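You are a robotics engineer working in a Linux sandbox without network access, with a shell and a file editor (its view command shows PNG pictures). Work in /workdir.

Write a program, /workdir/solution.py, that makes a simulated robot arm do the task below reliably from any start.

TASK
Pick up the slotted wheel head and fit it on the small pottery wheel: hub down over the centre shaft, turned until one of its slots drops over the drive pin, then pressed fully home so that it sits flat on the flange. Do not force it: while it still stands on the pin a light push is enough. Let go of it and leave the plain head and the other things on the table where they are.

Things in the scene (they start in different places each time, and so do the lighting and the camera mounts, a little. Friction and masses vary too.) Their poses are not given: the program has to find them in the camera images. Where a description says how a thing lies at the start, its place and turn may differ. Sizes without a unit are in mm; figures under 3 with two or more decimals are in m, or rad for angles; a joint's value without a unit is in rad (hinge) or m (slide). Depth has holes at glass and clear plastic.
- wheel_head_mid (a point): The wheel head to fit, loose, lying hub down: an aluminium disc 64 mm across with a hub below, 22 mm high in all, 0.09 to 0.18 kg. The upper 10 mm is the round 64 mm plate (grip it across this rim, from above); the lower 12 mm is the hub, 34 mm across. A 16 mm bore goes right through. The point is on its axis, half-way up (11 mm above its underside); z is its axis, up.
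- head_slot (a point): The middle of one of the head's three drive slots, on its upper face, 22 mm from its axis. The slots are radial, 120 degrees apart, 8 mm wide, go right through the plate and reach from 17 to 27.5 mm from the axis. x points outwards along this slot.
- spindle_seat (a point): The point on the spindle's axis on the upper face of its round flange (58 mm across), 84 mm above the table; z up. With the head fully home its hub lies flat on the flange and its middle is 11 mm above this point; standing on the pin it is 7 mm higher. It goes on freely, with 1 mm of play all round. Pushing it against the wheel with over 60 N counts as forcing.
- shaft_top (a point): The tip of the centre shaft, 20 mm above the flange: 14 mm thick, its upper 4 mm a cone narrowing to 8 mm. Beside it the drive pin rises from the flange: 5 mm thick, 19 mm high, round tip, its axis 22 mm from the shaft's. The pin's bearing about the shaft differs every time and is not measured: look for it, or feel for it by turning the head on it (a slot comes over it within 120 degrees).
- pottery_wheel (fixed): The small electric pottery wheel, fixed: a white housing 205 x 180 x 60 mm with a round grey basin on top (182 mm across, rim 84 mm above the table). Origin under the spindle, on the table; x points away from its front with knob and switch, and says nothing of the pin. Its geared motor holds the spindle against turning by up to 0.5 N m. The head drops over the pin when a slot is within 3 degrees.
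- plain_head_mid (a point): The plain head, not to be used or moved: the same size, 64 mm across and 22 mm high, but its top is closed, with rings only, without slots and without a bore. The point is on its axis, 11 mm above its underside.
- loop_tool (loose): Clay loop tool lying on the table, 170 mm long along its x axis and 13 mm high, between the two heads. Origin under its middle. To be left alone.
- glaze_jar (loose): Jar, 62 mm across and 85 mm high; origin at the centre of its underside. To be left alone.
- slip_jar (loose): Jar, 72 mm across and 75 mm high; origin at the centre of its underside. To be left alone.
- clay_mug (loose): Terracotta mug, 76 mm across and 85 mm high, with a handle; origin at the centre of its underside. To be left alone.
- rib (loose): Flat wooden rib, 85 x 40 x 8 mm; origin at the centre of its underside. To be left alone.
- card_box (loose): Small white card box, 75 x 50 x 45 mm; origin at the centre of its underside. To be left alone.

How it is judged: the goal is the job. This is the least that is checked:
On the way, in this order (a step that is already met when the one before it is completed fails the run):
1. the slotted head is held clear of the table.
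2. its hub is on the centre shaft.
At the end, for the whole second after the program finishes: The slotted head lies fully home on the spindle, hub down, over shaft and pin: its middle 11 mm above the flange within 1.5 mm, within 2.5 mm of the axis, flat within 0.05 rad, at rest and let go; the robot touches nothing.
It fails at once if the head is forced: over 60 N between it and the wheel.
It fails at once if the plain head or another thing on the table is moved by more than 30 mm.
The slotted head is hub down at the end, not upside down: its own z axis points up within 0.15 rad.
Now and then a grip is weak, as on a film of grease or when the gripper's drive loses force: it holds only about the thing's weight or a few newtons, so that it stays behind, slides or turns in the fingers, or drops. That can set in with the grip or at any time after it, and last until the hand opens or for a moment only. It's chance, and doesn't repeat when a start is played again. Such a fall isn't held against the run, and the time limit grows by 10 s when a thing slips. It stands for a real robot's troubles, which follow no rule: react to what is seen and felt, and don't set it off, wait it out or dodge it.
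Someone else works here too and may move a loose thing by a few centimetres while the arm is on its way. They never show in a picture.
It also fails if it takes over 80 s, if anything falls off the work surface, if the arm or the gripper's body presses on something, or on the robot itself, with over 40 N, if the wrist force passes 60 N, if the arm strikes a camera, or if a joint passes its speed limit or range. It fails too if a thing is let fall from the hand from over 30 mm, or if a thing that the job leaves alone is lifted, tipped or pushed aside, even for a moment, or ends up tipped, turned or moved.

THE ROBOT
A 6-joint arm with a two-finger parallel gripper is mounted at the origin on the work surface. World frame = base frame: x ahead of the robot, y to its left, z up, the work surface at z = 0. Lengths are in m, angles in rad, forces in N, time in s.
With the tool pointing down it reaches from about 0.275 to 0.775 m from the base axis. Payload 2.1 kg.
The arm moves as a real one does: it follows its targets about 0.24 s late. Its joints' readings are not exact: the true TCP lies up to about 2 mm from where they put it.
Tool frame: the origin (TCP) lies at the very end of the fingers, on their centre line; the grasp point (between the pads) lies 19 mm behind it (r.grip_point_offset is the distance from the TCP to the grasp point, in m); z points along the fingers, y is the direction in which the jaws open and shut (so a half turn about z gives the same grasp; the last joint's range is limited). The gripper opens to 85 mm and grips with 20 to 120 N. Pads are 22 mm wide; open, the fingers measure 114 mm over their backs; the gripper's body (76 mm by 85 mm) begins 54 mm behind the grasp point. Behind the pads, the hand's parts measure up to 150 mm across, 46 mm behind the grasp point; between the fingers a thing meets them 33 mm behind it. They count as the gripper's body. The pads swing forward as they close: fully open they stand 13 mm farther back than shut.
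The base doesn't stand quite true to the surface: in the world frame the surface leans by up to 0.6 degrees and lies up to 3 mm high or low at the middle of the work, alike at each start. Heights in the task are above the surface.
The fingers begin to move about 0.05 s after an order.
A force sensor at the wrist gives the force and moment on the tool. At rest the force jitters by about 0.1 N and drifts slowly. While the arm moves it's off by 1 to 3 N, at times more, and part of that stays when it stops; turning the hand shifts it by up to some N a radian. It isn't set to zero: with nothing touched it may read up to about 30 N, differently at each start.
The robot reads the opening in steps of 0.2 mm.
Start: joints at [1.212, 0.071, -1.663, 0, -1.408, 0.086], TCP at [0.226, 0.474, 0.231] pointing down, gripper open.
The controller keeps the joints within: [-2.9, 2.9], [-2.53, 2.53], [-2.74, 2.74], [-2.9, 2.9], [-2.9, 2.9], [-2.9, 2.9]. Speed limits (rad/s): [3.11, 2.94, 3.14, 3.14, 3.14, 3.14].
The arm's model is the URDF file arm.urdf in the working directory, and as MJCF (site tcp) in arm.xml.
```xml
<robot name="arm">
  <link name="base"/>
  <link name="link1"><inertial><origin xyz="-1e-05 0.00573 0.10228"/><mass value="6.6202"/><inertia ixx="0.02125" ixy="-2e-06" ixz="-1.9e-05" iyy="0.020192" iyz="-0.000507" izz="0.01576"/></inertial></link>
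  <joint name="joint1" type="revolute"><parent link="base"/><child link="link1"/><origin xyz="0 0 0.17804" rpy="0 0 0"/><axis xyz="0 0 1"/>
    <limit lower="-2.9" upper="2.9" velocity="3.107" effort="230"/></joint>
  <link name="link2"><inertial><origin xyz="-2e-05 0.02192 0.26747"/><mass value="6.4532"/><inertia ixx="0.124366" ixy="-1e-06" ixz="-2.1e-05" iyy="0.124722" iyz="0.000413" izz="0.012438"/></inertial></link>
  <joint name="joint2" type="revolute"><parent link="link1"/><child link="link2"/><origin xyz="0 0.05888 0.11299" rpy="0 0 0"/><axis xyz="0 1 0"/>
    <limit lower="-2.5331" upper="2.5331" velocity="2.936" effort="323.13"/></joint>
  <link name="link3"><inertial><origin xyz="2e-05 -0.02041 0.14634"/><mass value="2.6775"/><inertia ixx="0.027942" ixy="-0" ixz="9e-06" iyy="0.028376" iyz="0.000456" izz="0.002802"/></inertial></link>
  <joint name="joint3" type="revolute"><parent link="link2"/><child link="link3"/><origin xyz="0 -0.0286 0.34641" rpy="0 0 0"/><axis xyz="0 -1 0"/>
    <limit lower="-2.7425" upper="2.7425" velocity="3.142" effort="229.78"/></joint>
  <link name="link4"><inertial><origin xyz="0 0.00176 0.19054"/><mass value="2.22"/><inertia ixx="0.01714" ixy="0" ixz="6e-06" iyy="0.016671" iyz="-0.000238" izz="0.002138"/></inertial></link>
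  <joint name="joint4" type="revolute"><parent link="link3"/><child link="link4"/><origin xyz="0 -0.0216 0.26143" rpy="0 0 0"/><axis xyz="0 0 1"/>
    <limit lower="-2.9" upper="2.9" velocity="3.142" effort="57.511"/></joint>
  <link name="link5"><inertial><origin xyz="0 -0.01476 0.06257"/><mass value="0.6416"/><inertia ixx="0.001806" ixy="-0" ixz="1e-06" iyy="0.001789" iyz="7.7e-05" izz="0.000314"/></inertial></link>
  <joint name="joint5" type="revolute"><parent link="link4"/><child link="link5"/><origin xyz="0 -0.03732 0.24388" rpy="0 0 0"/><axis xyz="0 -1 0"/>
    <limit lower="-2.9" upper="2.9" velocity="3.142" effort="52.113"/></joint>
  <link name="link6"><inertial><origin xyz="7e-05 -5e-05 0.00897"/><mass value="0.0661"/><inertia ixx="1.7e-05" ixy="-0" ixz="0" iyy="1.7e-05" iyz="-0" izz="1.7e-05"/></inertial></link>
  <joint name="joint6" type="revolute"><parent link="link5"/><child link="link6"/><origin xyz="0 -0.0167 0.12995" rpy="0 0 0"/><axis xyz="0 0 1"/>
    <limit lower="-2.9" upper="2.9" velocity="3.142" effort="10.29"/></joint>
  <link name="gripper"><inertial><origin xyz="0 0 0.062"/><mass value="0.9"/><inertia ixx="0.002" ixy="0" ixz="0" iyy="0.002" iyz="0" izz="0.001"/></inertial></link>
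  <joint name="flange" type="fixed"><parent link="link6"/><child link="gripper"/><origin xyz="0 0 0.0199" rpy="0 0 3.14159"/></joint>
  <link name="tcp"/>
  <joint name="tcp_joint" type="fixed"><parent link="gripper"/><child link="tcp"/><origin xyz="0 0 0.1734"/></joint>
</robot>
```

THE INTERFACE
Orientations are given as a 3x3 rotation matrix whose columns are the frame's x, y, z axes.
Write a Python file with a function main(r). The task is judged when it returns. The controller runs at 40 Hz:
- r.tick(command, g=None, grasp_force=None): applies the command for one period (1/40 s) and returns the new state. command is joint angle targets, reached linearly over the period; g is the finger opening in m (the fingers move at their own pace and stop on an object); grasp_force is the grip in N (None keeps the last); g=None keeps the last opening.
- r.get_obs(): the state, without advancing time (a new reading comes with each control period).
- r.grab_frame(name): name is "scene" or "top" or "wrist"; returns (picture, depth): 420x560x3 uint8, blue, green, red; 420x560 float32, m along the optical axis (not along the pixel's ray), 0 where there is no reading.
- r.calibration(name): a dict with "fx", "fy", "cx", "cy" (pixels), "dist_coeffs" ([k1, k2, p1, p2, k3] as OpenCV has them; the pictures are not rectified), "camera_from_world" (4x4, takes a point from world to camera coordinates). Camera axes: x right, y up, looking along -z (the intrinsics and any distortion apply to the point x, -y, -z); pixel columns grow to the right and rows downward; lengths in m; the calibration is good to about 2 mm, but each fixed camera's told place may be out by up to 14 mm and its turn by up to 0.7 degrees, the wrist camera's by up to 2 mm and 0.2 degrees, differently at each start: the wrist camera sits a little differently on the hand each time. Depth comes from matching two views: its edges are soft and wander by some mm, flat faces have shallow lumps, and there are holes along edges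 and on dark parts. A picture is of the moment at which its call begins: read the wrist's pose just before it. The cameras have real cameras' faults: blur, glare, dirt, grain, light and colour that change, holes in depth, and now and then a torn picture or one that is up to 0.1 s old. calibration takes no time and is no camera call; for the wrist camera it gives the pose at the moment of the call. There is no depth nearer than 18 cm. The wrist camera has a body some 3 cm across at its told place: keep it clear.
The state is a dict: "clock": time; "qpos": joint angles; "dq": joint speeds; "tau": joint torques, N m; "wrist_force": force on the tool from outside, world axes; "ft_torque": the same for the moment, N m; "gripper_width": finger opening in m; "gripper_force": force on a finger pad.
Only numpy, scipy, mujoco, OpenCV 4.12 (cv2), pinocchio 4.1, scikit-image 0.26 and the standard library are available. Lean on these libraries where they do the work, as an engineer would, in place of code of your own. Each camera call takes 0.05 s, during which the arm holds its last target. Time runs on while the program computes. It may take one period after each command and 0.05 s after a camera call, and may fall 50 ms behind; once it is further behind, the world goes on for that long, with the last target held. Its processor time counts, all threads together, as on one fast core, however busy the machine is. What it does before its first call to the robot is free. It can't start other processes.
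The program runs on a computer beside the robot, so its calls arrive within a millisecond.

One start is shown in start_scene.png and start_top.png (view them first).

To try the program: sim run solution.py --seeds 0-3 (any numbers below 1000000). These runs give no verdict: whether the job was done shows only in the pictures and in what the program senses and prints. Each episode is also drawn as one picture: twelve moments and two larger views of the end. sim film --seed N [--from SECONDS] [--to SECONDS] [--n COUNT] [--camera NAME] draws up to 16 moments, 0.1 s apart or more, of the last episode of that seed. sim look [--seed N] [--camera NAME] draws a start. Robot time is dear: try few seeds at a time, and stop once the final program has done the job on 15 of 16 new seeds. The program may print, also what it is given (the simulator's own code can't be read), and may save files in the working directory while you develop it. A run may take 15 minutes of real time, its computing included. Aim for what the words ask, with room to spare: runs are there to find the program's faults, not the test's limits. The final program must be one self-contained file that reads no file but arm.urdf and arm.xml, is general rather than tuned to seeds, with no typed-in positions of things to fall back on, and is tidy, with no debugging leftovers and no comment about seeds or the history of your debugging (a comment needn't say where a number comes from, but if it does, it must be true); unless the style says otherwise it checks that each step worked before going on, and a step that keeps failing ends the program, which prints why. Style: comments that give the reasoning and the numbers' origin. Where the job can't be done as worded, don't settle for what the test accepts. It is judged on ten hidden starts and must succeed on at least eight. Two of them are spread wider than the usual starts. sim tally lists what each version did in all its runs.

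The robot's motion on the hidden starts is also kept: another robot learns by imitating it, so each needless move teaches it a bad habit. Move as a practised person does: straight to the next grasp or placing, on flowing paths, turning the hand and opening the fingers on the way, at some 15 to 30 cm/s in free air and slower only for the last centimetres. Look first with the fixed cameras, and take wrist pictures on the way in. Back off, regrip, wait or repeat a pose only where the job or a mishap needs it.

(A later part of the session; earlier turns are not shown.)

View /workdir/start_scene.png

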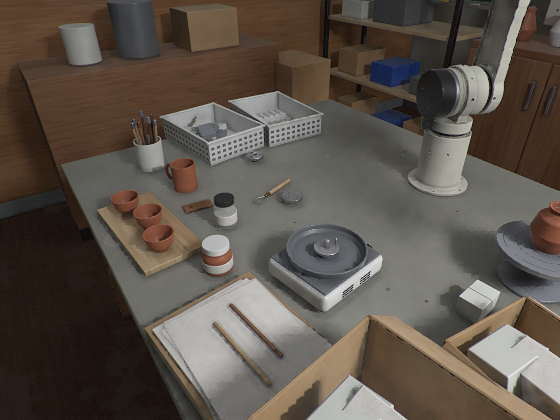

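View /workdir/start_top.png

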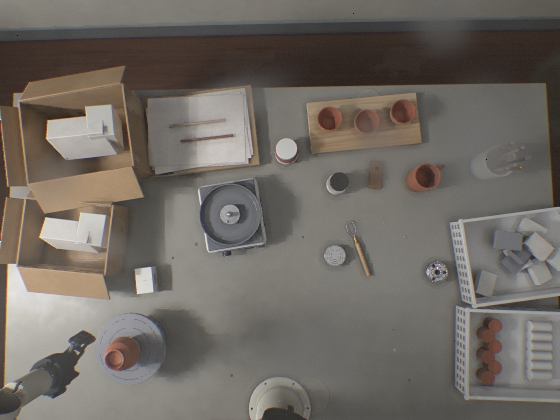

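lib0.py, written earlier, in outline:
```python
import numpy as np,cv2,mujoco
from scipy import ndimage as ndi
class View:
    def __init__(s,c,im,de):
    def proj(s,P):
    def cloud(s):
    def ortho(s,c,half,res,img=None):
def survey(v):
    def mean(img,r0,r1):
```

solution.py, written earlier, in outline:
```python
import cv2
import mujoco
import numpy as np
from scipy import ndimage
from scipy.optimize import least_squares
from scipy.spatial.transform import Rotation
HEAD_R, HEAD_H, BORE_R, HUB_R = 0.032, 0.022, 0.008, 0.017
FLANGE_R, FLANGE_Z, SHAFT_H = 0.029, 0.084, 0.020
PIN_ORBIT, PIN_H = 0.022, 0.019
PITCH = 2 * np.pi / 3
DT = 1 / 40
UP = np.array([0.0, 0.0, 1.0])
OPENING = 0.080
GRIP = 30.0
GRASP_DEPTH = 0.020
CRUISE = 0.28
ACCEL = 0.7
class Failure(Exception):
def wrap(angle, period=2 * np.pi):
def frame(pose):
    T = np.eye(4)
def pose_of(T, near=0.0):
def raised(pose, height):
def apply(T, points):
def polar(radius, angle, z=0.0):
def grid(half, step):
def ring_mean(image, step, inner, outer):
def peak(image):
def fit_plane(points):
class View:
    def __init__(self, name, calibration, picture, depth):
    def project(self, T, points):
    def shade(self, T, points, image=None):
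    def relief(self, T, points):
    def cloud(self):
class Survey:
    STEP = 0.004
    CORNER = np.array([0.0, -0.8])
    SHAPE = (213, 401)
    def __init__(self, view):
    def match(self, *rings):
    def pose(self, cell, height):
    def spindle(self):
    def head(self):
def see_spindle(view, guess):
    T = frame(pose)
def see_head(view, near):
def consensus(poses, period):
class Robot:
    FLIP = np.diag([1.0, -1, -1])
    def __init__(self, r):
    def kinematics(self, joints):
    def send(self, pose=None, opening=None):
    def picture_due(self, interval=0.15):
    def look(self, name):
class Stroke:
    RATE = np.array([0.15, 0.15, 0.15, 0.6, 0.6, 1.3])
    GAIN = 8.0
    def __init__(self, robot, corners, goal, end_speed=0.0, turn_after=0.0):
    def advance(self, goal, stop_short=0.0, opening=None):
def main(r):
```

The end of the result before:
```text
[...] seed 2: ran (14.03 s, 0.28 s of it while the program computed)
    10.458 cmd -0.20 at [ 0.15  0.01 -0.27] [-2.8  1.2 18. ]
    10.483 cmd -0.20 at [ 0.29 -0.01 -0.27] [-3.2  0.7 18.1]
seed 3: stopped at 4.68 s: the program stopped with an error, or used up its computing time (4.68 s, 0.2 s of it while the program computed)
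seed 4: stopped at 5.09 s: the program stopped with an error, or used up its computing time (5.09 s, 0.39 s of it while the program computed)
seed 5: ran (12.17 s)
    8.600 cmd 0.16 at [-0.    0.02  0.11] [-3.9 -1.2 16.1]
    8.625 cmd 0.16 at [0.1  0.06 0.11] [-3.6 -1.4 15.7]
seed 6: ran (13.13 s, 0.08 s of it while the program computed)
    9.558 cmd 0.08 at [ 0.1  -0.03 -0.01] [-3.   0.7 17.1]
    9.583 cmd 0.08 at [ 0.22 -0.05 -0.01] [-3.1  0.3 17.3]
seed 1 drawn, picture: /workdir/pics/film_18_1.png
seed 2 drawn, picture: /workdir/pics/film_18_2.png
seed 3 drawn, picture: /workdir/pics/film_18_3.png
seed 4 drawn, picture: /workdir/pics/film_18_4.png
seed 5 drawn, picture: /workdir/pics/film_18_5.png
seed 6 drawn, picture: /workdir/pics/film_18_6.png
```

```bash
cd /workdir; cat > v8.py <<'E'
from solution import *
from lib0 import load
class R0:
    def get_obs(s): return {'qpos':np.zeros(6)}
rb=Robot(R0())
H={0:[-0.0001,0.0005,0.0189,0.0003,-0.001,-0.3237],4:[0.0002,0.0006,0.0188,-0.0003,-0.0016,-0.2987],5:[-0.0001,0.0005,0.019,-0.0001,-0.0012,-1.6717],6:[0.0002,0.0005,0.0189,-0.0005,-0.0012,-0.4857]}
cols=[]
for i,h in H.items():
    d=load(f'data/r{i}');fs=[f for f in d['fr'] if f[1]['gripper_width']<.07]
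    col=[]
    for f in (fs[5],):
        v=View('wrist',*f[2:]);T=rb.kinematics(f[1]['qpos'])@frame(h)
        g=v.shade(T,grid(.04,.00017))
        sm=cv2.GaussianBlur(v.grey,(0,0),.7)
        cl=cv2.morphologyEx(sm,cv2.MORPH_CLOSE,cv2.getStructuringElement(cv2.MORPH_ELLIPSE,(5,5)))
        rd=(cl-sm)/(cl+10)
        col+=[g,np.clip(v.shade(T,grid(.04,.00017),rd)*1200,0,255)]
        p=v.shade(T,polar(np.linspace(.005,.035,471)[:,None],np.linspace(0,2*np.pi,471)),rd);col.append(np.clip(p*1200,0,255))
    cols.append(np.vstack(col))
cv2.imwrite('pics/z.png',np.hstack(cols))
E
python3 v8.py
```

View /workdir/pics/z.png

```text
[ WARN:0@2.459] global loadsave.cpp:1063 imwrite_ Unsupported depth image for selected encoder is fallbacked to CV_8U.
```

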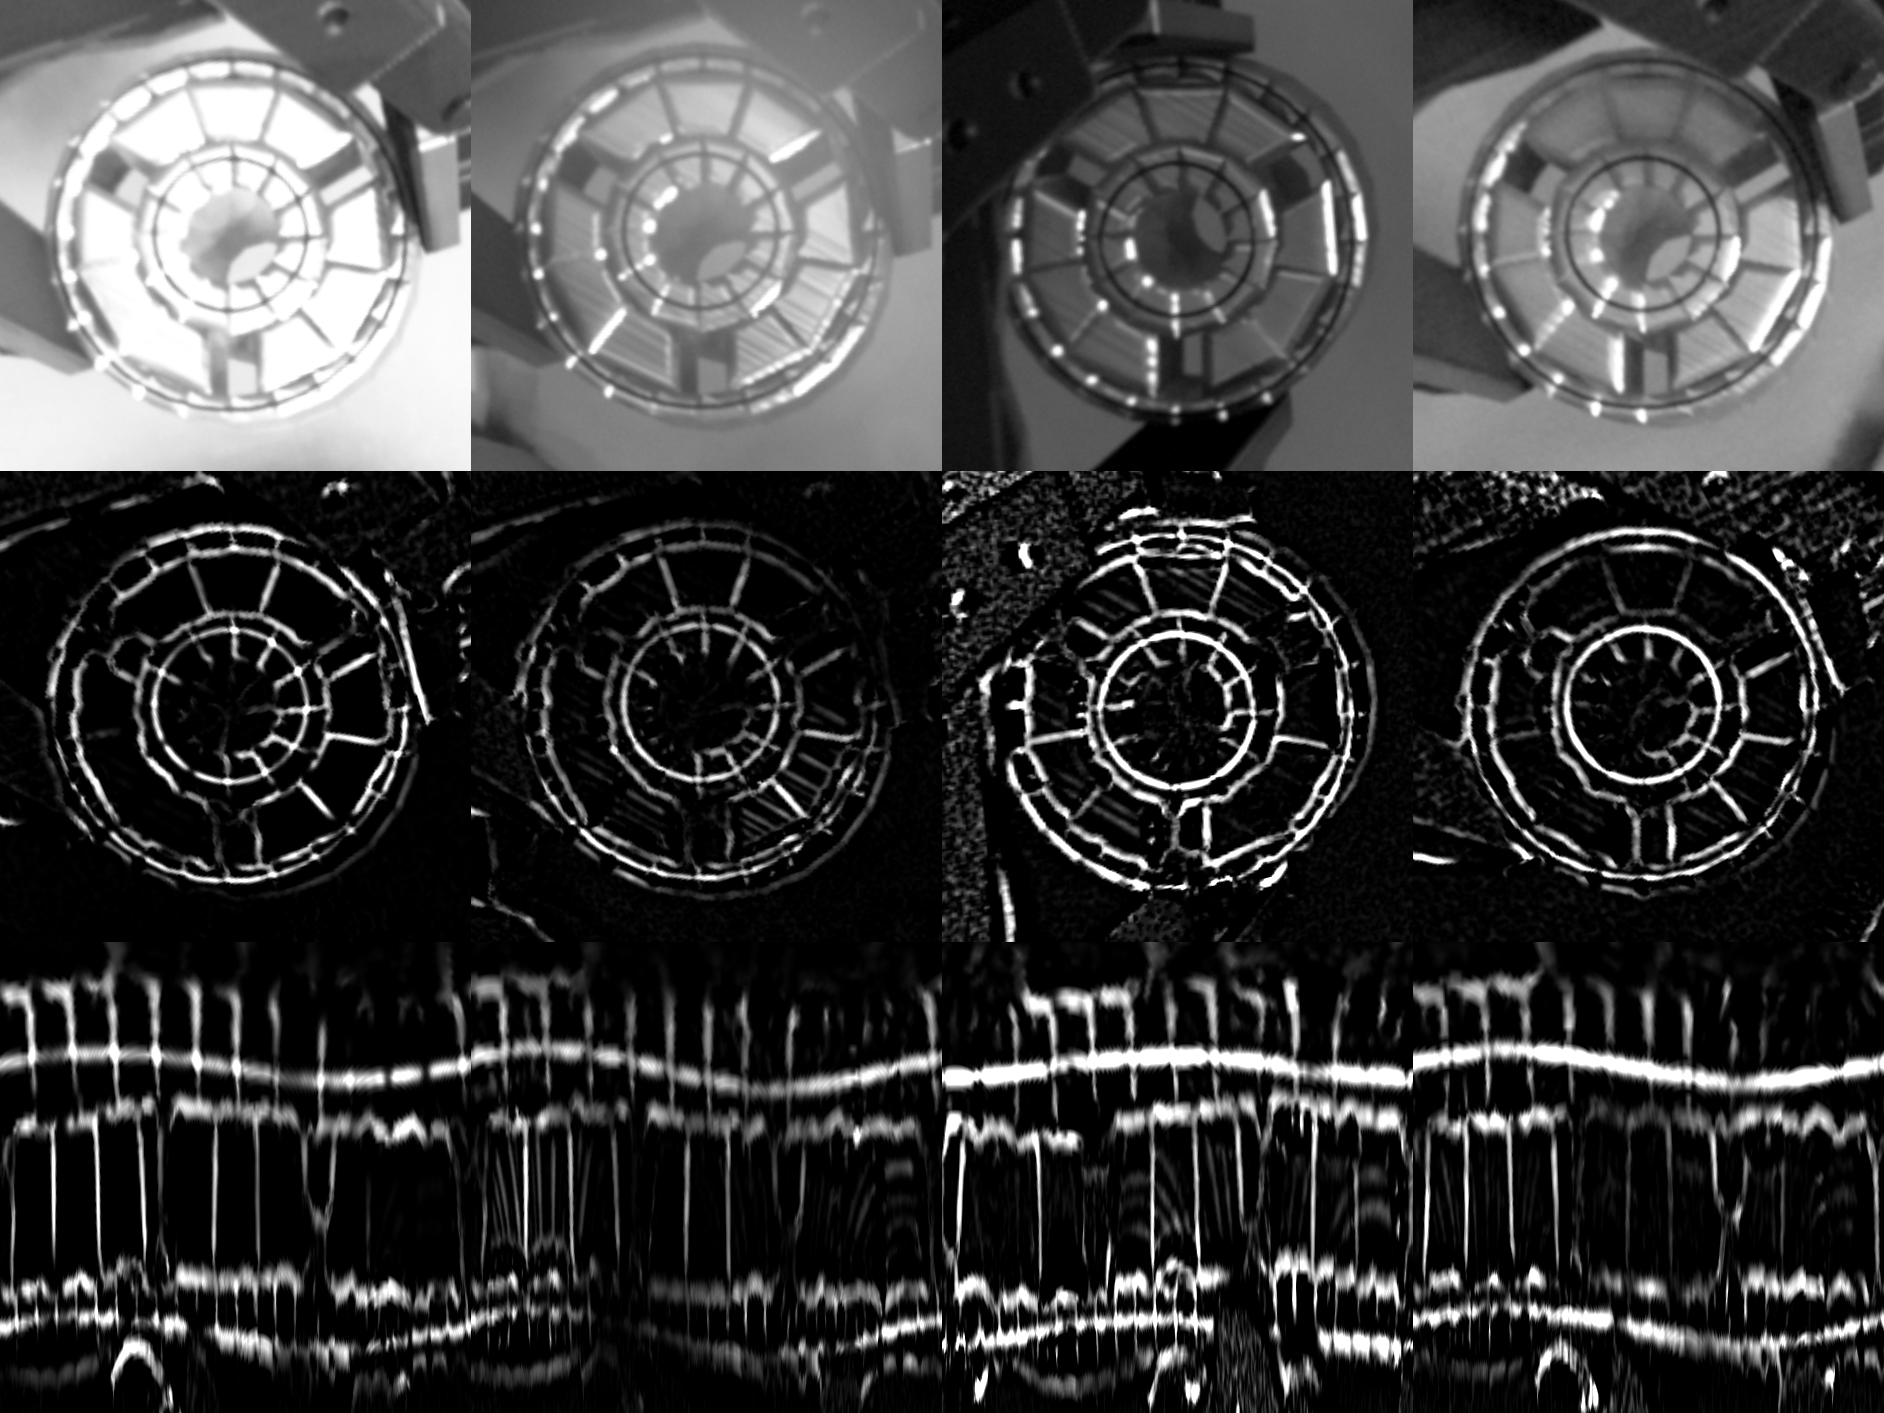

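```bash
cd /workdir; cat > held.py <<'E'
from solution import *
def circle(radius, count):
    return np.c_[np.full(count, radius), np.linspace(0, 2 * np.pi, count, endpoint=False)]
INNER = circle(0.013, 30)
RINGS = np.vstack([INNER, circle(0.030, 60)])
SEAMS = np.array([(radius, np.radians(sector + side)) for radius in np.linspace(0.019, 0.025, 5)
                  for sector in (60, 180, 300) for side in (-16.5, 16.5)])
def see_held(view, hand, expected):
    smooth = cv2.GaussianBlur(view.grey, (0, 0), 0.7)
    filled = cv2.morphologyEx(smooth, cv2.MORPH_CLOSE, cv2.getStructuringElement(cv2.MORPH_ELLIPSE, (5, 5)))
    lines = cv2.GaussianBlur(np.minimum((filled - smooth) / (filled + 10) / 0.12, 1), (0, 0), 0.8)
    T = frame(hand)
    eye = apply(np.linalg.inv(T), view.eye)
    def darkness(poses, marks):
        x, y, z, lean, _, spin = poses.T[..., None]
        u, v = marks[:, 0] * np.cos(marks[:, 1] + spin), marks[:, 0] * np.sin(marks[:, 1] + spin)
        return view.shade(T, np.stack([x + u * np.sqrt(1 - lean ** 2), y + v, z - u * lean], -1), lines).mean(1)
    def search(pose, marks, *axes):
        poses = pose[None]
        for direction, span, count in axes:
            poses = (poses[:, None] + np.linspace(-span, span, count)[:, None] * direction).reshape(-1, 6)
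        poses[:, 3] = np.clip(poses[:, 3], -0.9, 0.9)
        return poses[darkness(poses, marks).argmax()]
    x, y, _, lean, _, spin = np.eye(6)
    pose = search(expected * [1, 1, 1, 1, 0, 1], INNER, (x, 0.012, 41), (y, 0.0036, 13))
    ray = np.r_[(pose[:3] - eye) / (pose[2] - eye[2]), 0, 0, 0]
    pose = search(pose, RINGS, (ray, 0.015, 21), (lean, 0.4, 21))
    for _ in range(2):
        pose = search(pose, RINGS, (x, 0.0005, 7), (y, 0.0005, 7))
        pose = search(pose, RINGS, (ray, 0.0015, 11), (lean, 0.04, 9))
    pose = search(pose, SEAMS, (spin, 0.2, 81))
    contrast = darkness(pose[None], RINGS)[0] - darkness(pose[None], RINGS + [0.0012, 0])[0]
    return pose, contrast, darkness(pose[None], SEAMS)[0]
E
cat > v9.py <<'E'
from held import *
from lib0 import load
import time
class R0:
    def get_obs(s): return {'qpos':np.zeros(6)}
rb=Robot(R0())
H={0:[-0.0001,0.0005,0.0189,0.0003,-0.001,-0.3237],4:[0.0002,0.0006,0.0188,-0.0003,-0.0016,-0.2987],5:[-0.0001,0.0005,0.019,-0.0001,-0.0012,-1.6717],6:[0.0002,0.0005,0.0189,-0.0005,-0.0012,-0.4857]}
np.set_printoptions(precision=2)
for i,h in H.items():
    d=load(f'data/r{i}');fs=[f for f in d['fr'][1:] if f[1]['gripper_width']<.07]
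    print(i)
    for f in fs[::2]+fs[-1:]+[d['fr'][3],d['fr'][-1]]:
        v=View('wrist',*f[2:]);hand=pose_of(rb.kinematics(f[1]['qpos']));t=time.time()
        p,c,s=see_held(v,hand,np.array(h));t=time.time()-t
        p2=see_held(v,hand,np.array(h)+[.003,0,-.009,.25,0,.1])[0]
        S=np.r_[1000,1000,1000,57.3,57.3,57.3]
        print(round(f[1]['clock'],2),(p-h)*S,round(c,2),round(s,2),round(t*1000),(p2-p)*S)
E
python3 v9.py
```

```text
0
5.12 [-0.76 -0.82 -0.3   0.    0.06 -1.43] 0.52 0.48 31 [-0.39 -0.34 -1.2   1.72  0.    0.29]
5.42 [-0.76 -0.82 -0.3   0.    0.06 -1.72] 0.5 0.48 26 [-0.39 -0.34 -1.2   1.15  0.    0.29]
5.72 [-0.76 -0.82 -0.3   0.    0.06 -1.72] 0.49 0.54 25 [-0.39 -0.17 -1.2   1.72  0.    0.29]
6.02 [-0.76 -0.82 -0.3   0.    0.06 -1.72] 0.49 0.47 21 [-0.08 -0.11 -0.3   0.57  0.    0.  ]
6.32 [-0.76 -0.82 -0.3   0.    0.06 -1.43] 0.52 0.49 21 [-0.08 -0.11 -0.3   0.57  0.    0.  ]
6.62 [-0.76 -0.82 -0.3   0.    0.06 -1.43] 0.5 0.48 20 [-0.08 -0.11 -0.3   0.57  0.    0.  ]
6.92 [-0.76 -0.82 -0.3  -0.57  0.06 -1.43] 0.49 0.42 29 [ 0.1   0.01 -0.9  -2.29  0.    0.57]
9.39 [-0.76 -0.82 -0.3  -0.57  0.06 -1.43] 0.49 0.37 20 [0.02 0.   0.   0.57 0.   0.  ]
2.84 [-15.65   0.72 -13.5   13.18   0.06 -10.31] 0.01 0.06 18 [ 30.42  -4.27   3.9  -19.48   0.    18.34]
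11.07 [ 8.47  0.32 -4.5   4.58  0.06 -2.87] 0.04 0.1 19 [  1.81   2.11 -13.5   34.38   0.    14.04]
4
5.56 [-1.36 -0.82 -0.3   0.    0.09 -1.72] 0.52 0.44 25 [-0.21 -0.29 -0.9   1.15  0.    0.29]
5.86 [-1.36 -0.87 -0.6   0.    0.09 -1.43] 0.5 0.44 22 [-0.22 -0.24 -0.6   1.15  0.    0.  ]
6.16 [-1.2  -0.77  0.    0.    0.09 -1.72] 0.44 0.48 23 [-0.38 -0.34 -1.2   1.72  0.    0.29]
6.46 [-1.2  -0.77  0.    0.    0.09 -1.72] 0.54 0.6 26 [-0.37 -0.23 -1.5   2.29  0.    0.57]
6.76 [-1.04 -0.72  0.3   0.    0.09 -2.01] 0.54 0.64 22 [-0.22 -0.12 -0.9   1.15  0.    0.29]
7.06 [-1.19 -0.82 -0.3   0.57  0.09 -1.72] 0.47 0.64 22 [-0.06 -0.01 -0.3   0.57  0.    0.  ]
7.36 [-1.04 -0.71  0.3   0.    0.09 -2.01] 0.56 0.7 17 [-0.06 -0.06 -0.6   0.57  0.    0.29]
7.66 [-1.2  -0.77  0.    0.    0.09 -1.72] 0.56 0.71 22 [ 0.1  -0.01 -0.3   0.57  0.    0.  ]
7.96 [-1.2  -0.77  0.    0.    0.09 -1.72] 0.57 0.71 19 [ 0.1  -0.01 -0.3   0.57  0.    0.29]
8.26 [-1.04 -0.71  0.3  -0.57  0.09 -1.72] 0.57 0.67 28 [-0.22 -0.12 -0.9   1.15  0.    0.29]
10.93 [-1.2  -0.77  0.    0.    0.09 -1.72] 0.62 0.69 22 [ 0.1   0.04  0.   -0.    0.    0.29]
10.93 [-1.2  -0.77  0.    0.    0.09 -1.72] 0.62 0.69 17 [ 0.1   0.04  0.   -0.    0.    0.29]
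2.16 [ 11.17   3.48  -0.9  -18.91   0.09 -11.46] 0.01 0.08 19 [ 1.97  0.7  -3.6  25.79  0.   22.92]
12.61 [  4.41  -4.41 -18.   -24.64   0.09  -4.87] 0.01 0.19 22 [ 4.02  4.95 -5.7  29.22  0.    3.72]
5
4.38 [-0.33 -0.77  0.   -0.57  0.07 -1.43] 0.56 0.57 25 [-0.17 -0.1  -0.6   0.57  0.    0.  ]
4.67 [-0.33 -0.77  0.   -0.57  0.07 -1.72] 0.56 0.52 30 [-0.17 -0.1  -0.6   0.57  0.    0.  ]
4.97 [-0.49 -0.82 -0.3  -0.    0.07 -1.43] 0.54 0.53 17 [-0.02  0.    0.    0.    0.   -0.29]
5.28 [-0.49 -0.82 -0.3  -0.    0.07 -1.43] 0.54 0.51 18 [-0.01 -0.05 -0.3   0.    0.    0.  ]
5.58 [-0.49 -0.82 -0.3  -0.    0.07 -1.43] 0.53 0.53 21 [-0.01 -0.05 -0.3   0.    0.    0.  ]
5.88 [-0.49 -0.87 -0.6  -0.    0.07 -1.43] 0.53 0.6 21 [-0.02  0.    0.    0.    0.    0.  ]
6.17 [-0.49 -0.87 -0.6  -0.    0.07 -1.43] 0.52 0.62 20 [-0.02  0.    0.    0.    0.    0.  ]
6.47 [-0.49 -0.87 -0.6  -0.    0.07 -1.43] 0.51 0.63 22 [-0.02  0.05  0.3   0.    0.    0.  ]
9.07 [-0.49 -0.82 -0.3  -0.57  0.07 -1.43] 0.54 0.61 19 [-0.02  0.    0.    0.    0.    0.  ]
9.07 [-0.49 -0.82 -0.3  -0.57  0.07 -1.43] 0.54 0.61 20 [-0.02  0.    0.    0.    0.    0.  ]
1.82 [12.19  6.02 10.2  21.77  0.07  3.72] 0.05 0.11 22 [ -6.82  -4.15 -14.7   -9.74   0.     5.73]
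10.75 [ 10.87   3.05   1.5   -0.57   0.07 -11.46] 0.06 0.15 20 [ 4.34  0.23 -8.4  38.96  0.   22.63]
6
5.01 [-1.73 -1.08 -1.8   0.    0.07 -1.43] 0.66 0.34 24 [-0.01 -0.01  0.3  -0.57  0.    0.  ]
5.31 [-1.73 -1.08 -1.8   0.    0.07 -1.72] 0.66 0.32 18 [-0.4  -0.18 -1.2   1.15  0.    0.29]
5.61 [-1.73 -1.08 -1.8   0.    0.07 -1.72] 0.65 0.41 32 [ 0.   -0.06  0.   -0.    0.    0.  ]
5.91 [-1.73 -1.08 -1.8   0.    0.07 -1.72] 0.62 0.42 25 [-0.4  -0.18 -1.2   1.72  0.    0.29]
6.21 [-1.73 -1.08 -1.8   0.    0.07 -1.72] 0.57 0.42 20 [-0.4  -0.34 -1.2   1.72  0.    0.57]
6.51 [-1.73 -1.08 -1.8   0.    0.07 -1.72] 0.56 0.45 27 [-0.4  -0.34 -1.2   1.72  0.    0.57]
6.81 [-1.73 -1.08 -1.8   0.57  0.07 -1.72] 0.56 0.46 25 [-0.4  -0.34 -1.2   1.15  0.    0.57]
7.11 [-1.73 -1.08 -1.8   0.    0.07 -1.72] 0.62 0.53 30 [-0.4  -0.18 -1.2   1.72  0.    0.29]
7.41 [-1.73 -1.08 -1.8   0.    0.07 -1.43] 0.56 0.5 27 [ 0.   -0.06  0.    0.57  0.    0.  ]
10.03 [-1.73 -1.08 -1.8   0.    0.07 -1.43] 0.6 0.53 33 [ 0.   -0.06  0.    0.57  0.    0.  ]
10.03 [-1.73 -1.08 -1.8   0.    0.07 -1.43] 0.6 0.53 35 [ 0.   -0.06  0.    0.57  0.    0.  ]
1.98 [ 4.63  1.33 14.4  21.77  0.07 -6.59] -0.01 0.15 30 [ -5.27  -2.28 -10.8   17.19   0.    14.61]
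11.71 [ 11.09  -2.96  -2.1  -25.21   0.07   8.31] 0.0 0.24 32 [  0.1    1.79 -16.5   52.72   0.     8.88]
```

```bash
cd /workdir; cat > v10.py <<'E'
from held import *
from lib0 import load
class R0:
    def get_obs(s): return {'qpos':np.zeros(6)}
rb=Robot(R0())
np.set_printoptions(precision=2)
S=np.r_[1000,1000,1000,57.3,57.3,57.3]
tiles=[]
for i in range(7):
    d=load(f'data/r{i}');print(i)
    for f in d['fr'][1:]:
        v=View('wrist',*f[2:]);hand=pose_of(rb.kinematics(f[1]['qpos']))
        h,_=see_head(v,hand)
        if h is None or hand[2]-h[2]>.13: continue
        fr=h.copy();fr[5]=hand[5];e=np.r_[0,0,0,0,0,h[5]-hand[5]]
        p,c,s=see_held(v,fr,e)
        ray=apply(np.linalg.inv(frame(fr)),v.eye)-p[:3];p[:3]-=ray*p[2]/ray[2]
        u0=v.project(frame(fr),np.zeros((1,3)));u1=v.project(frame(fr),p[None,:3])
        print(round(f[1]['clock'],2),(p-e)*S,round(c,2),round(s,2),'px',np.r_[u1[0]-u0[0],u1[1]-u0[1]],np.r_[u0[0],u0[1]].round(),round(np.degrees(wrap(e[5],PITCH))), round(np.degrees(wrap(p[5]+hand[5],PITCH)),1))
    if i in(0,4,5,6):
        T=frame(fr)@frame(p);tiles.append(np.vstack([v.shade(T,grid(.04,.00017)),np.clip(np.nan_to_num(v.relief(T,grid(.04,.00017)),nan=-1)*10000+220,0,255)]))
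        tiles[-1][235]=255;tiles[-1][:,235]=255;tiles[-1][235+471]=255
cv2.imwrite('pics/z.png',np.hstack(tiles).astype(np.uint8))
E
python3 v10.py
```

View /workdir/pics/z.png

```text
0
3.74 [ -7.35  -2.15   0.   -18.34   0.    -6.02] 0.03 0.16 px [2.64 8.97] [308. 270.] -18 40.1
3.89 [ -4.8   -2.04   0.   -16.04   0.    -5.16] 0.06 0.15 px [3.03 7.05] [311. 247.] -19 40.2
4.04 [ -4.56   2.     0.   -18.34   0.     4.87] 0.04 0.15 px [-3.85  7.82] [317. 244.] -19 50.6
10.47 [-0.3   0.16  0.   -5.16  0.   -2.01] 0.11 0.22 px [-0.32  0.54] [319. 239.] -19 -39.0
10.62 [-0.29  0.16  0.   -5.16  0.   -1.15] 0.11 0.23 px [-0.31  0.51] [318. 233.] -19 -38.5
10.77 [-0.14  0.16  0.   -4.58  0.   -0.86] 0.11 0.23 px [-0.3   0.24] [318. 230.] -19 -37.8
10.92 [-0.74  0.32  0.   -6.3   0.   -2.01] 0.09 0.22 px [-0.6   1.25] [318. 229.] -19 -38.9
11.07 [-0.6   0.31  0.   -5.73  0.   -1.72] 0.11 0.17 px [-0.57  1.01] [318. 229.] -19 -38.8
1
3.27 [4.48 2.28 0.   8.02 0.   6.88] 0.12 0.32 px [-2.93 -5.83] [331. 248.] -7 -55.5
3.42 [  0.08  -0.26   0.   -14.9    0.    -1.72] 0.16 0.45 px [ 0.41 -0.11] [323. 235.] -8 55.1
3.58 [-0.94 -0.17  0.   -4.58  0.   -2.29] 0.24 0.53 px [0.25 1.56] [321. 236.] -7 55.2
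2
3.53 [-1.64 -1.2   0.    2.29  0.   -4.87] 0.06 0.29 px [1.35 1.66] [341. 369.] -37 23.0
3.83 [  0.38  -0.16   0.   -10.31   0.     1.43] 0.15 0.47 px [ 0.27 -0.52] [336. 291.] -41 25.1
3.98 [  0.22   0.     0.   -12.03   0.     0.86] 0.17 0.45 px [ 0.01 -0.36] [331. 256.] -40 25.0
3
3.64 [-1.2  -0.6   0.   -4.58  0.   -2.29] 0.13 0.43 px [0.74 1.43] [326. 305.] -42 20.0
3.79 [-0.6  -0.17  0.   -9.74  0.   -1.15] 0.13 0.49 px [0.22 0.81] [324. 274.] -42 21.2
3.94 [-0.6  -0.43  0.   -8.6   0.   -1.72] 0.19 0.59 px [0.7  0.94] [322. 254.] -41 21.3
4
4.21 [ 0.38 -0.76  0.   -8.59  0.    1.43] 0.13 0.42 px [ 1.2  -0.54] [366. 276.] -18 48.1
4.36 [  0.06  -0.43   0.   -10.31   0.    -0.29] 0.18 0.43 px [ 0.75 -0.11] [363. 255.] -16 47.7
11.86 [-1.03 -0.43  0.    0.    0.    2.29] 0.35 0.66 px [0.84 2.02] [324. 251.] -21 10.5
12.01 [-0.77 -0.43  0.    1.15  0.   -1.43] 0.26 0.6 px [0.79 1.39] [321. 240.] -17 10.4
12.16 [ 0.06 -0.16  0.   -9.17  0.   -0.86] 0.17 0.48 px [ 0.31 -0.1 ] [320. 234.] -18 10.7
12.31 [-0.76 -0.44  0.    1.15  0.   -1.72] 0.3 0.71 px [0.74 1.3 ] [319. 230.] -17 10.4
12.46 [-0.44  0.32  0.   27.5   0.   -3.44] 0.19 0.65 px [-0.59  0.75] [319. 229.] -16 9.3
12.61 [-0.76 -0.44  0.    2.86  0.   -2.01] 0.28 0.69 px [0.74 1.29] [318. 228.] -17 10.4
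5
3.02 [-0.44 -1.07  0.   27.5   0.   -3.72] 0.12 0.47 px [1.53 0.59] [310. 270.] 25 -34.2
3.17 [-0.28 -0.44 -0.   27.5   0.   -1.72] 0.19 0.58 px [0.72 0.43] [313. 244.] 23 -34.3
3.33 [-1.1  -0.77  0.   -0.    0.   -1.15] 0.34 0.58 px [1.43 2.01] [318. 240.] 24 -32.8
10.0 [-1.2  -0.33  0.   -2.29  0.   -5.16] 0.39 0.6 px [0.62 2.34] [324. 250.] 28 -50.3
10.15 [-0.77 -0.33  0.   -2.87  0.   -1.43] 0.33 0.59 px [0.6  1.39] [320. 240.] 24 -50.2
10.3 [-0.93 -0.6   0.   -1.15  0.   -2.29] 0.31 0.63 px [1.05 1.61] [318. 233.] 25 -50.3
10.45 [-1.1  -0.43  0.   -1.72  0.   -1.72] 0.3 0.6 px [0.72 1.87] [318. 229.] 24 -50.4
10.6 [  0.07  -0.6    0.   -13.75   0.     0.  ] 0.24 0.52 px [ 1.07 -0.12] [317. 228.] 25 -48.5
10.75 [-0.45 -0.75  0.   21.2   0.   -3.44] 0.11 0.61 px [1.32 0.75] [318. 228.] 25 -51.4
6
3.53 [-1.53 -0.6   0.   -0.57  0.   -3.44] 0.15 0.4 px [0.71 1.88] [348. 292.] -27 33.6
3.68 [-1.36  0.    0.    0.57  0.   -2.29] 0.15 0.44 px [-0.08  1.81] [340. 276.] -28 33.6
3.83 [-0.93 -0.16  0.    1.15  0.   -2.58] 0.29 0.58 px [0.23 1.5 ] [328. 246.] -27 34.5
11.11 [-0.76 -0.33 -0.    2.29  0.   -2.29] 0.31 0.62 px [0.6  1.41] [321. 242.] -28 44.6
11.26 [-0.76 -0.44  0.    2.86  0.   -2.01] 0.32 0.64 px [0.77 1.34] [319. 234.] -28 44.6
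11.41 [-0.76 -0.6   0.    2.29  0.   -2.01] 0.29 0.63 px [1.04 1.3 ] [318. 230.] -28 44.7
11.56 [-0.6  -0.33  0.    2.86  0.   -1.72] 0.28 0.64 px [0.55 1.02] [318. 230.] -28 44.7
11.71 [-0.6   0.    0.    4.58  0.   -1.72] 0.28 0.62 px [-0.03  1.01] [319. 229.] -28 44.8
```

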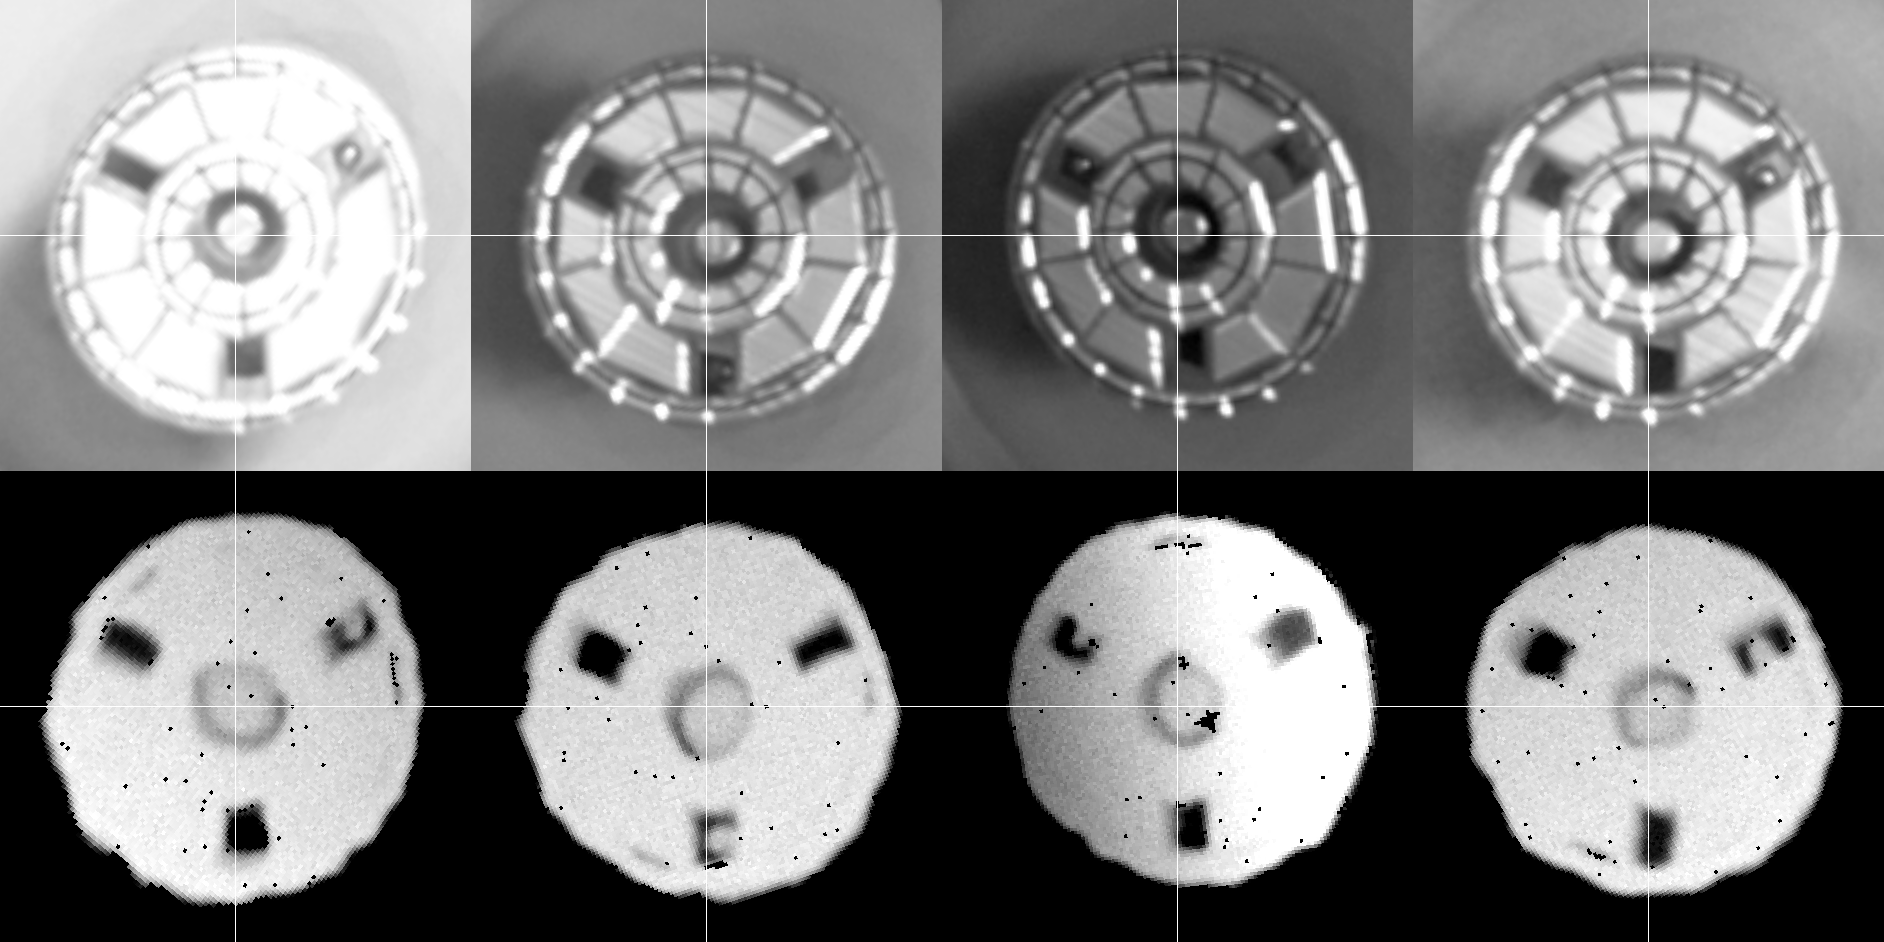

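```bash
cd /workdir; cat > v11.py <<'E'
from held import *
from lib0 import load
from scipy.signal import find_peaks
class R0:
    def get_obs(s): return {'qpos':np.zeros(6)}
rb=Robot(R0())
H={0:[-0.0001,0.0005,0.0189,0.0003,-0.001,-0.3237],4:[0.0002,0.0006,0.0188,-0.0003,-0.0016,-0.2987],5:[-0.0001,0.0005,0.019,-0.0001,-0.0012,-1.6717],6:[0.0002,0.0005,0.0189,-0.0005,-0.0012,-0.4857]}
np.set_printoptions(precision=2)
A=[];G=[]
a=np.radians(np.arange(-60,60,.25))
for i,h in H.items():
    d=load(f'data/r{i}');fs=[f for f in d['fr'][1:] if f[1]['gripper_width']<.07]
    for f in fs[::2]:
        v=View('wrist',*f[2:]);hand=pose_of(rb.kinematics(f[1]['qpos']))
        p,c,s=see_held(v,hand,np.array(h));p[5]=h[5]
        for k in range(3):
            g=v.shade(frame(hand)@frame(p),polar(np.linspace(.006,.034,480)[:,None],a+k*PITCH));G.append(g/np.median(g))
M=np.median(G,0)
for lo,hi in((.0095,.012),(.019,.025),(.0285,.0292)):
    pr=M[int((lo-.006)/.028*480):int((hi-.006)/.028*480)].mean(0);print(np.degrees(a[find_peaks(-pr,prominence=.02)[0]]))
    if lo==.019: g=np.gradient(pr);print('slot edges',np.degrees(a[[160+g[160:240].argmin(),240+g[240:320].argmax()]]))
print(.006+.028/479*find_peaks(-M.mean(1),prominence=.03)[0]*1, (.006+.028/479*find_peaks(-M.mean(1),prominence=.03)[0])*1000)
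M[:,240]=2
cv2.imwrite('pics/z.png',cv2.resize(np.clip(M*160,0,255).astype(np.uint8),None,fx=2,fy=1.5))
E
python3 v11.py
```

View /workdir/pics/z.png

```text
[-33.75  -3.75  26.    56.75]
[-44.75 -34.25  -0.25  42.25]
slot edges [-7. 15.]
[-53.25 -46.   -30.75 -15.75  -2.     1.5   14.    29.    44.    59.25]
[0.01 0.02 0.03 0.03] [13.07 16.29 27.22 29.97]
```

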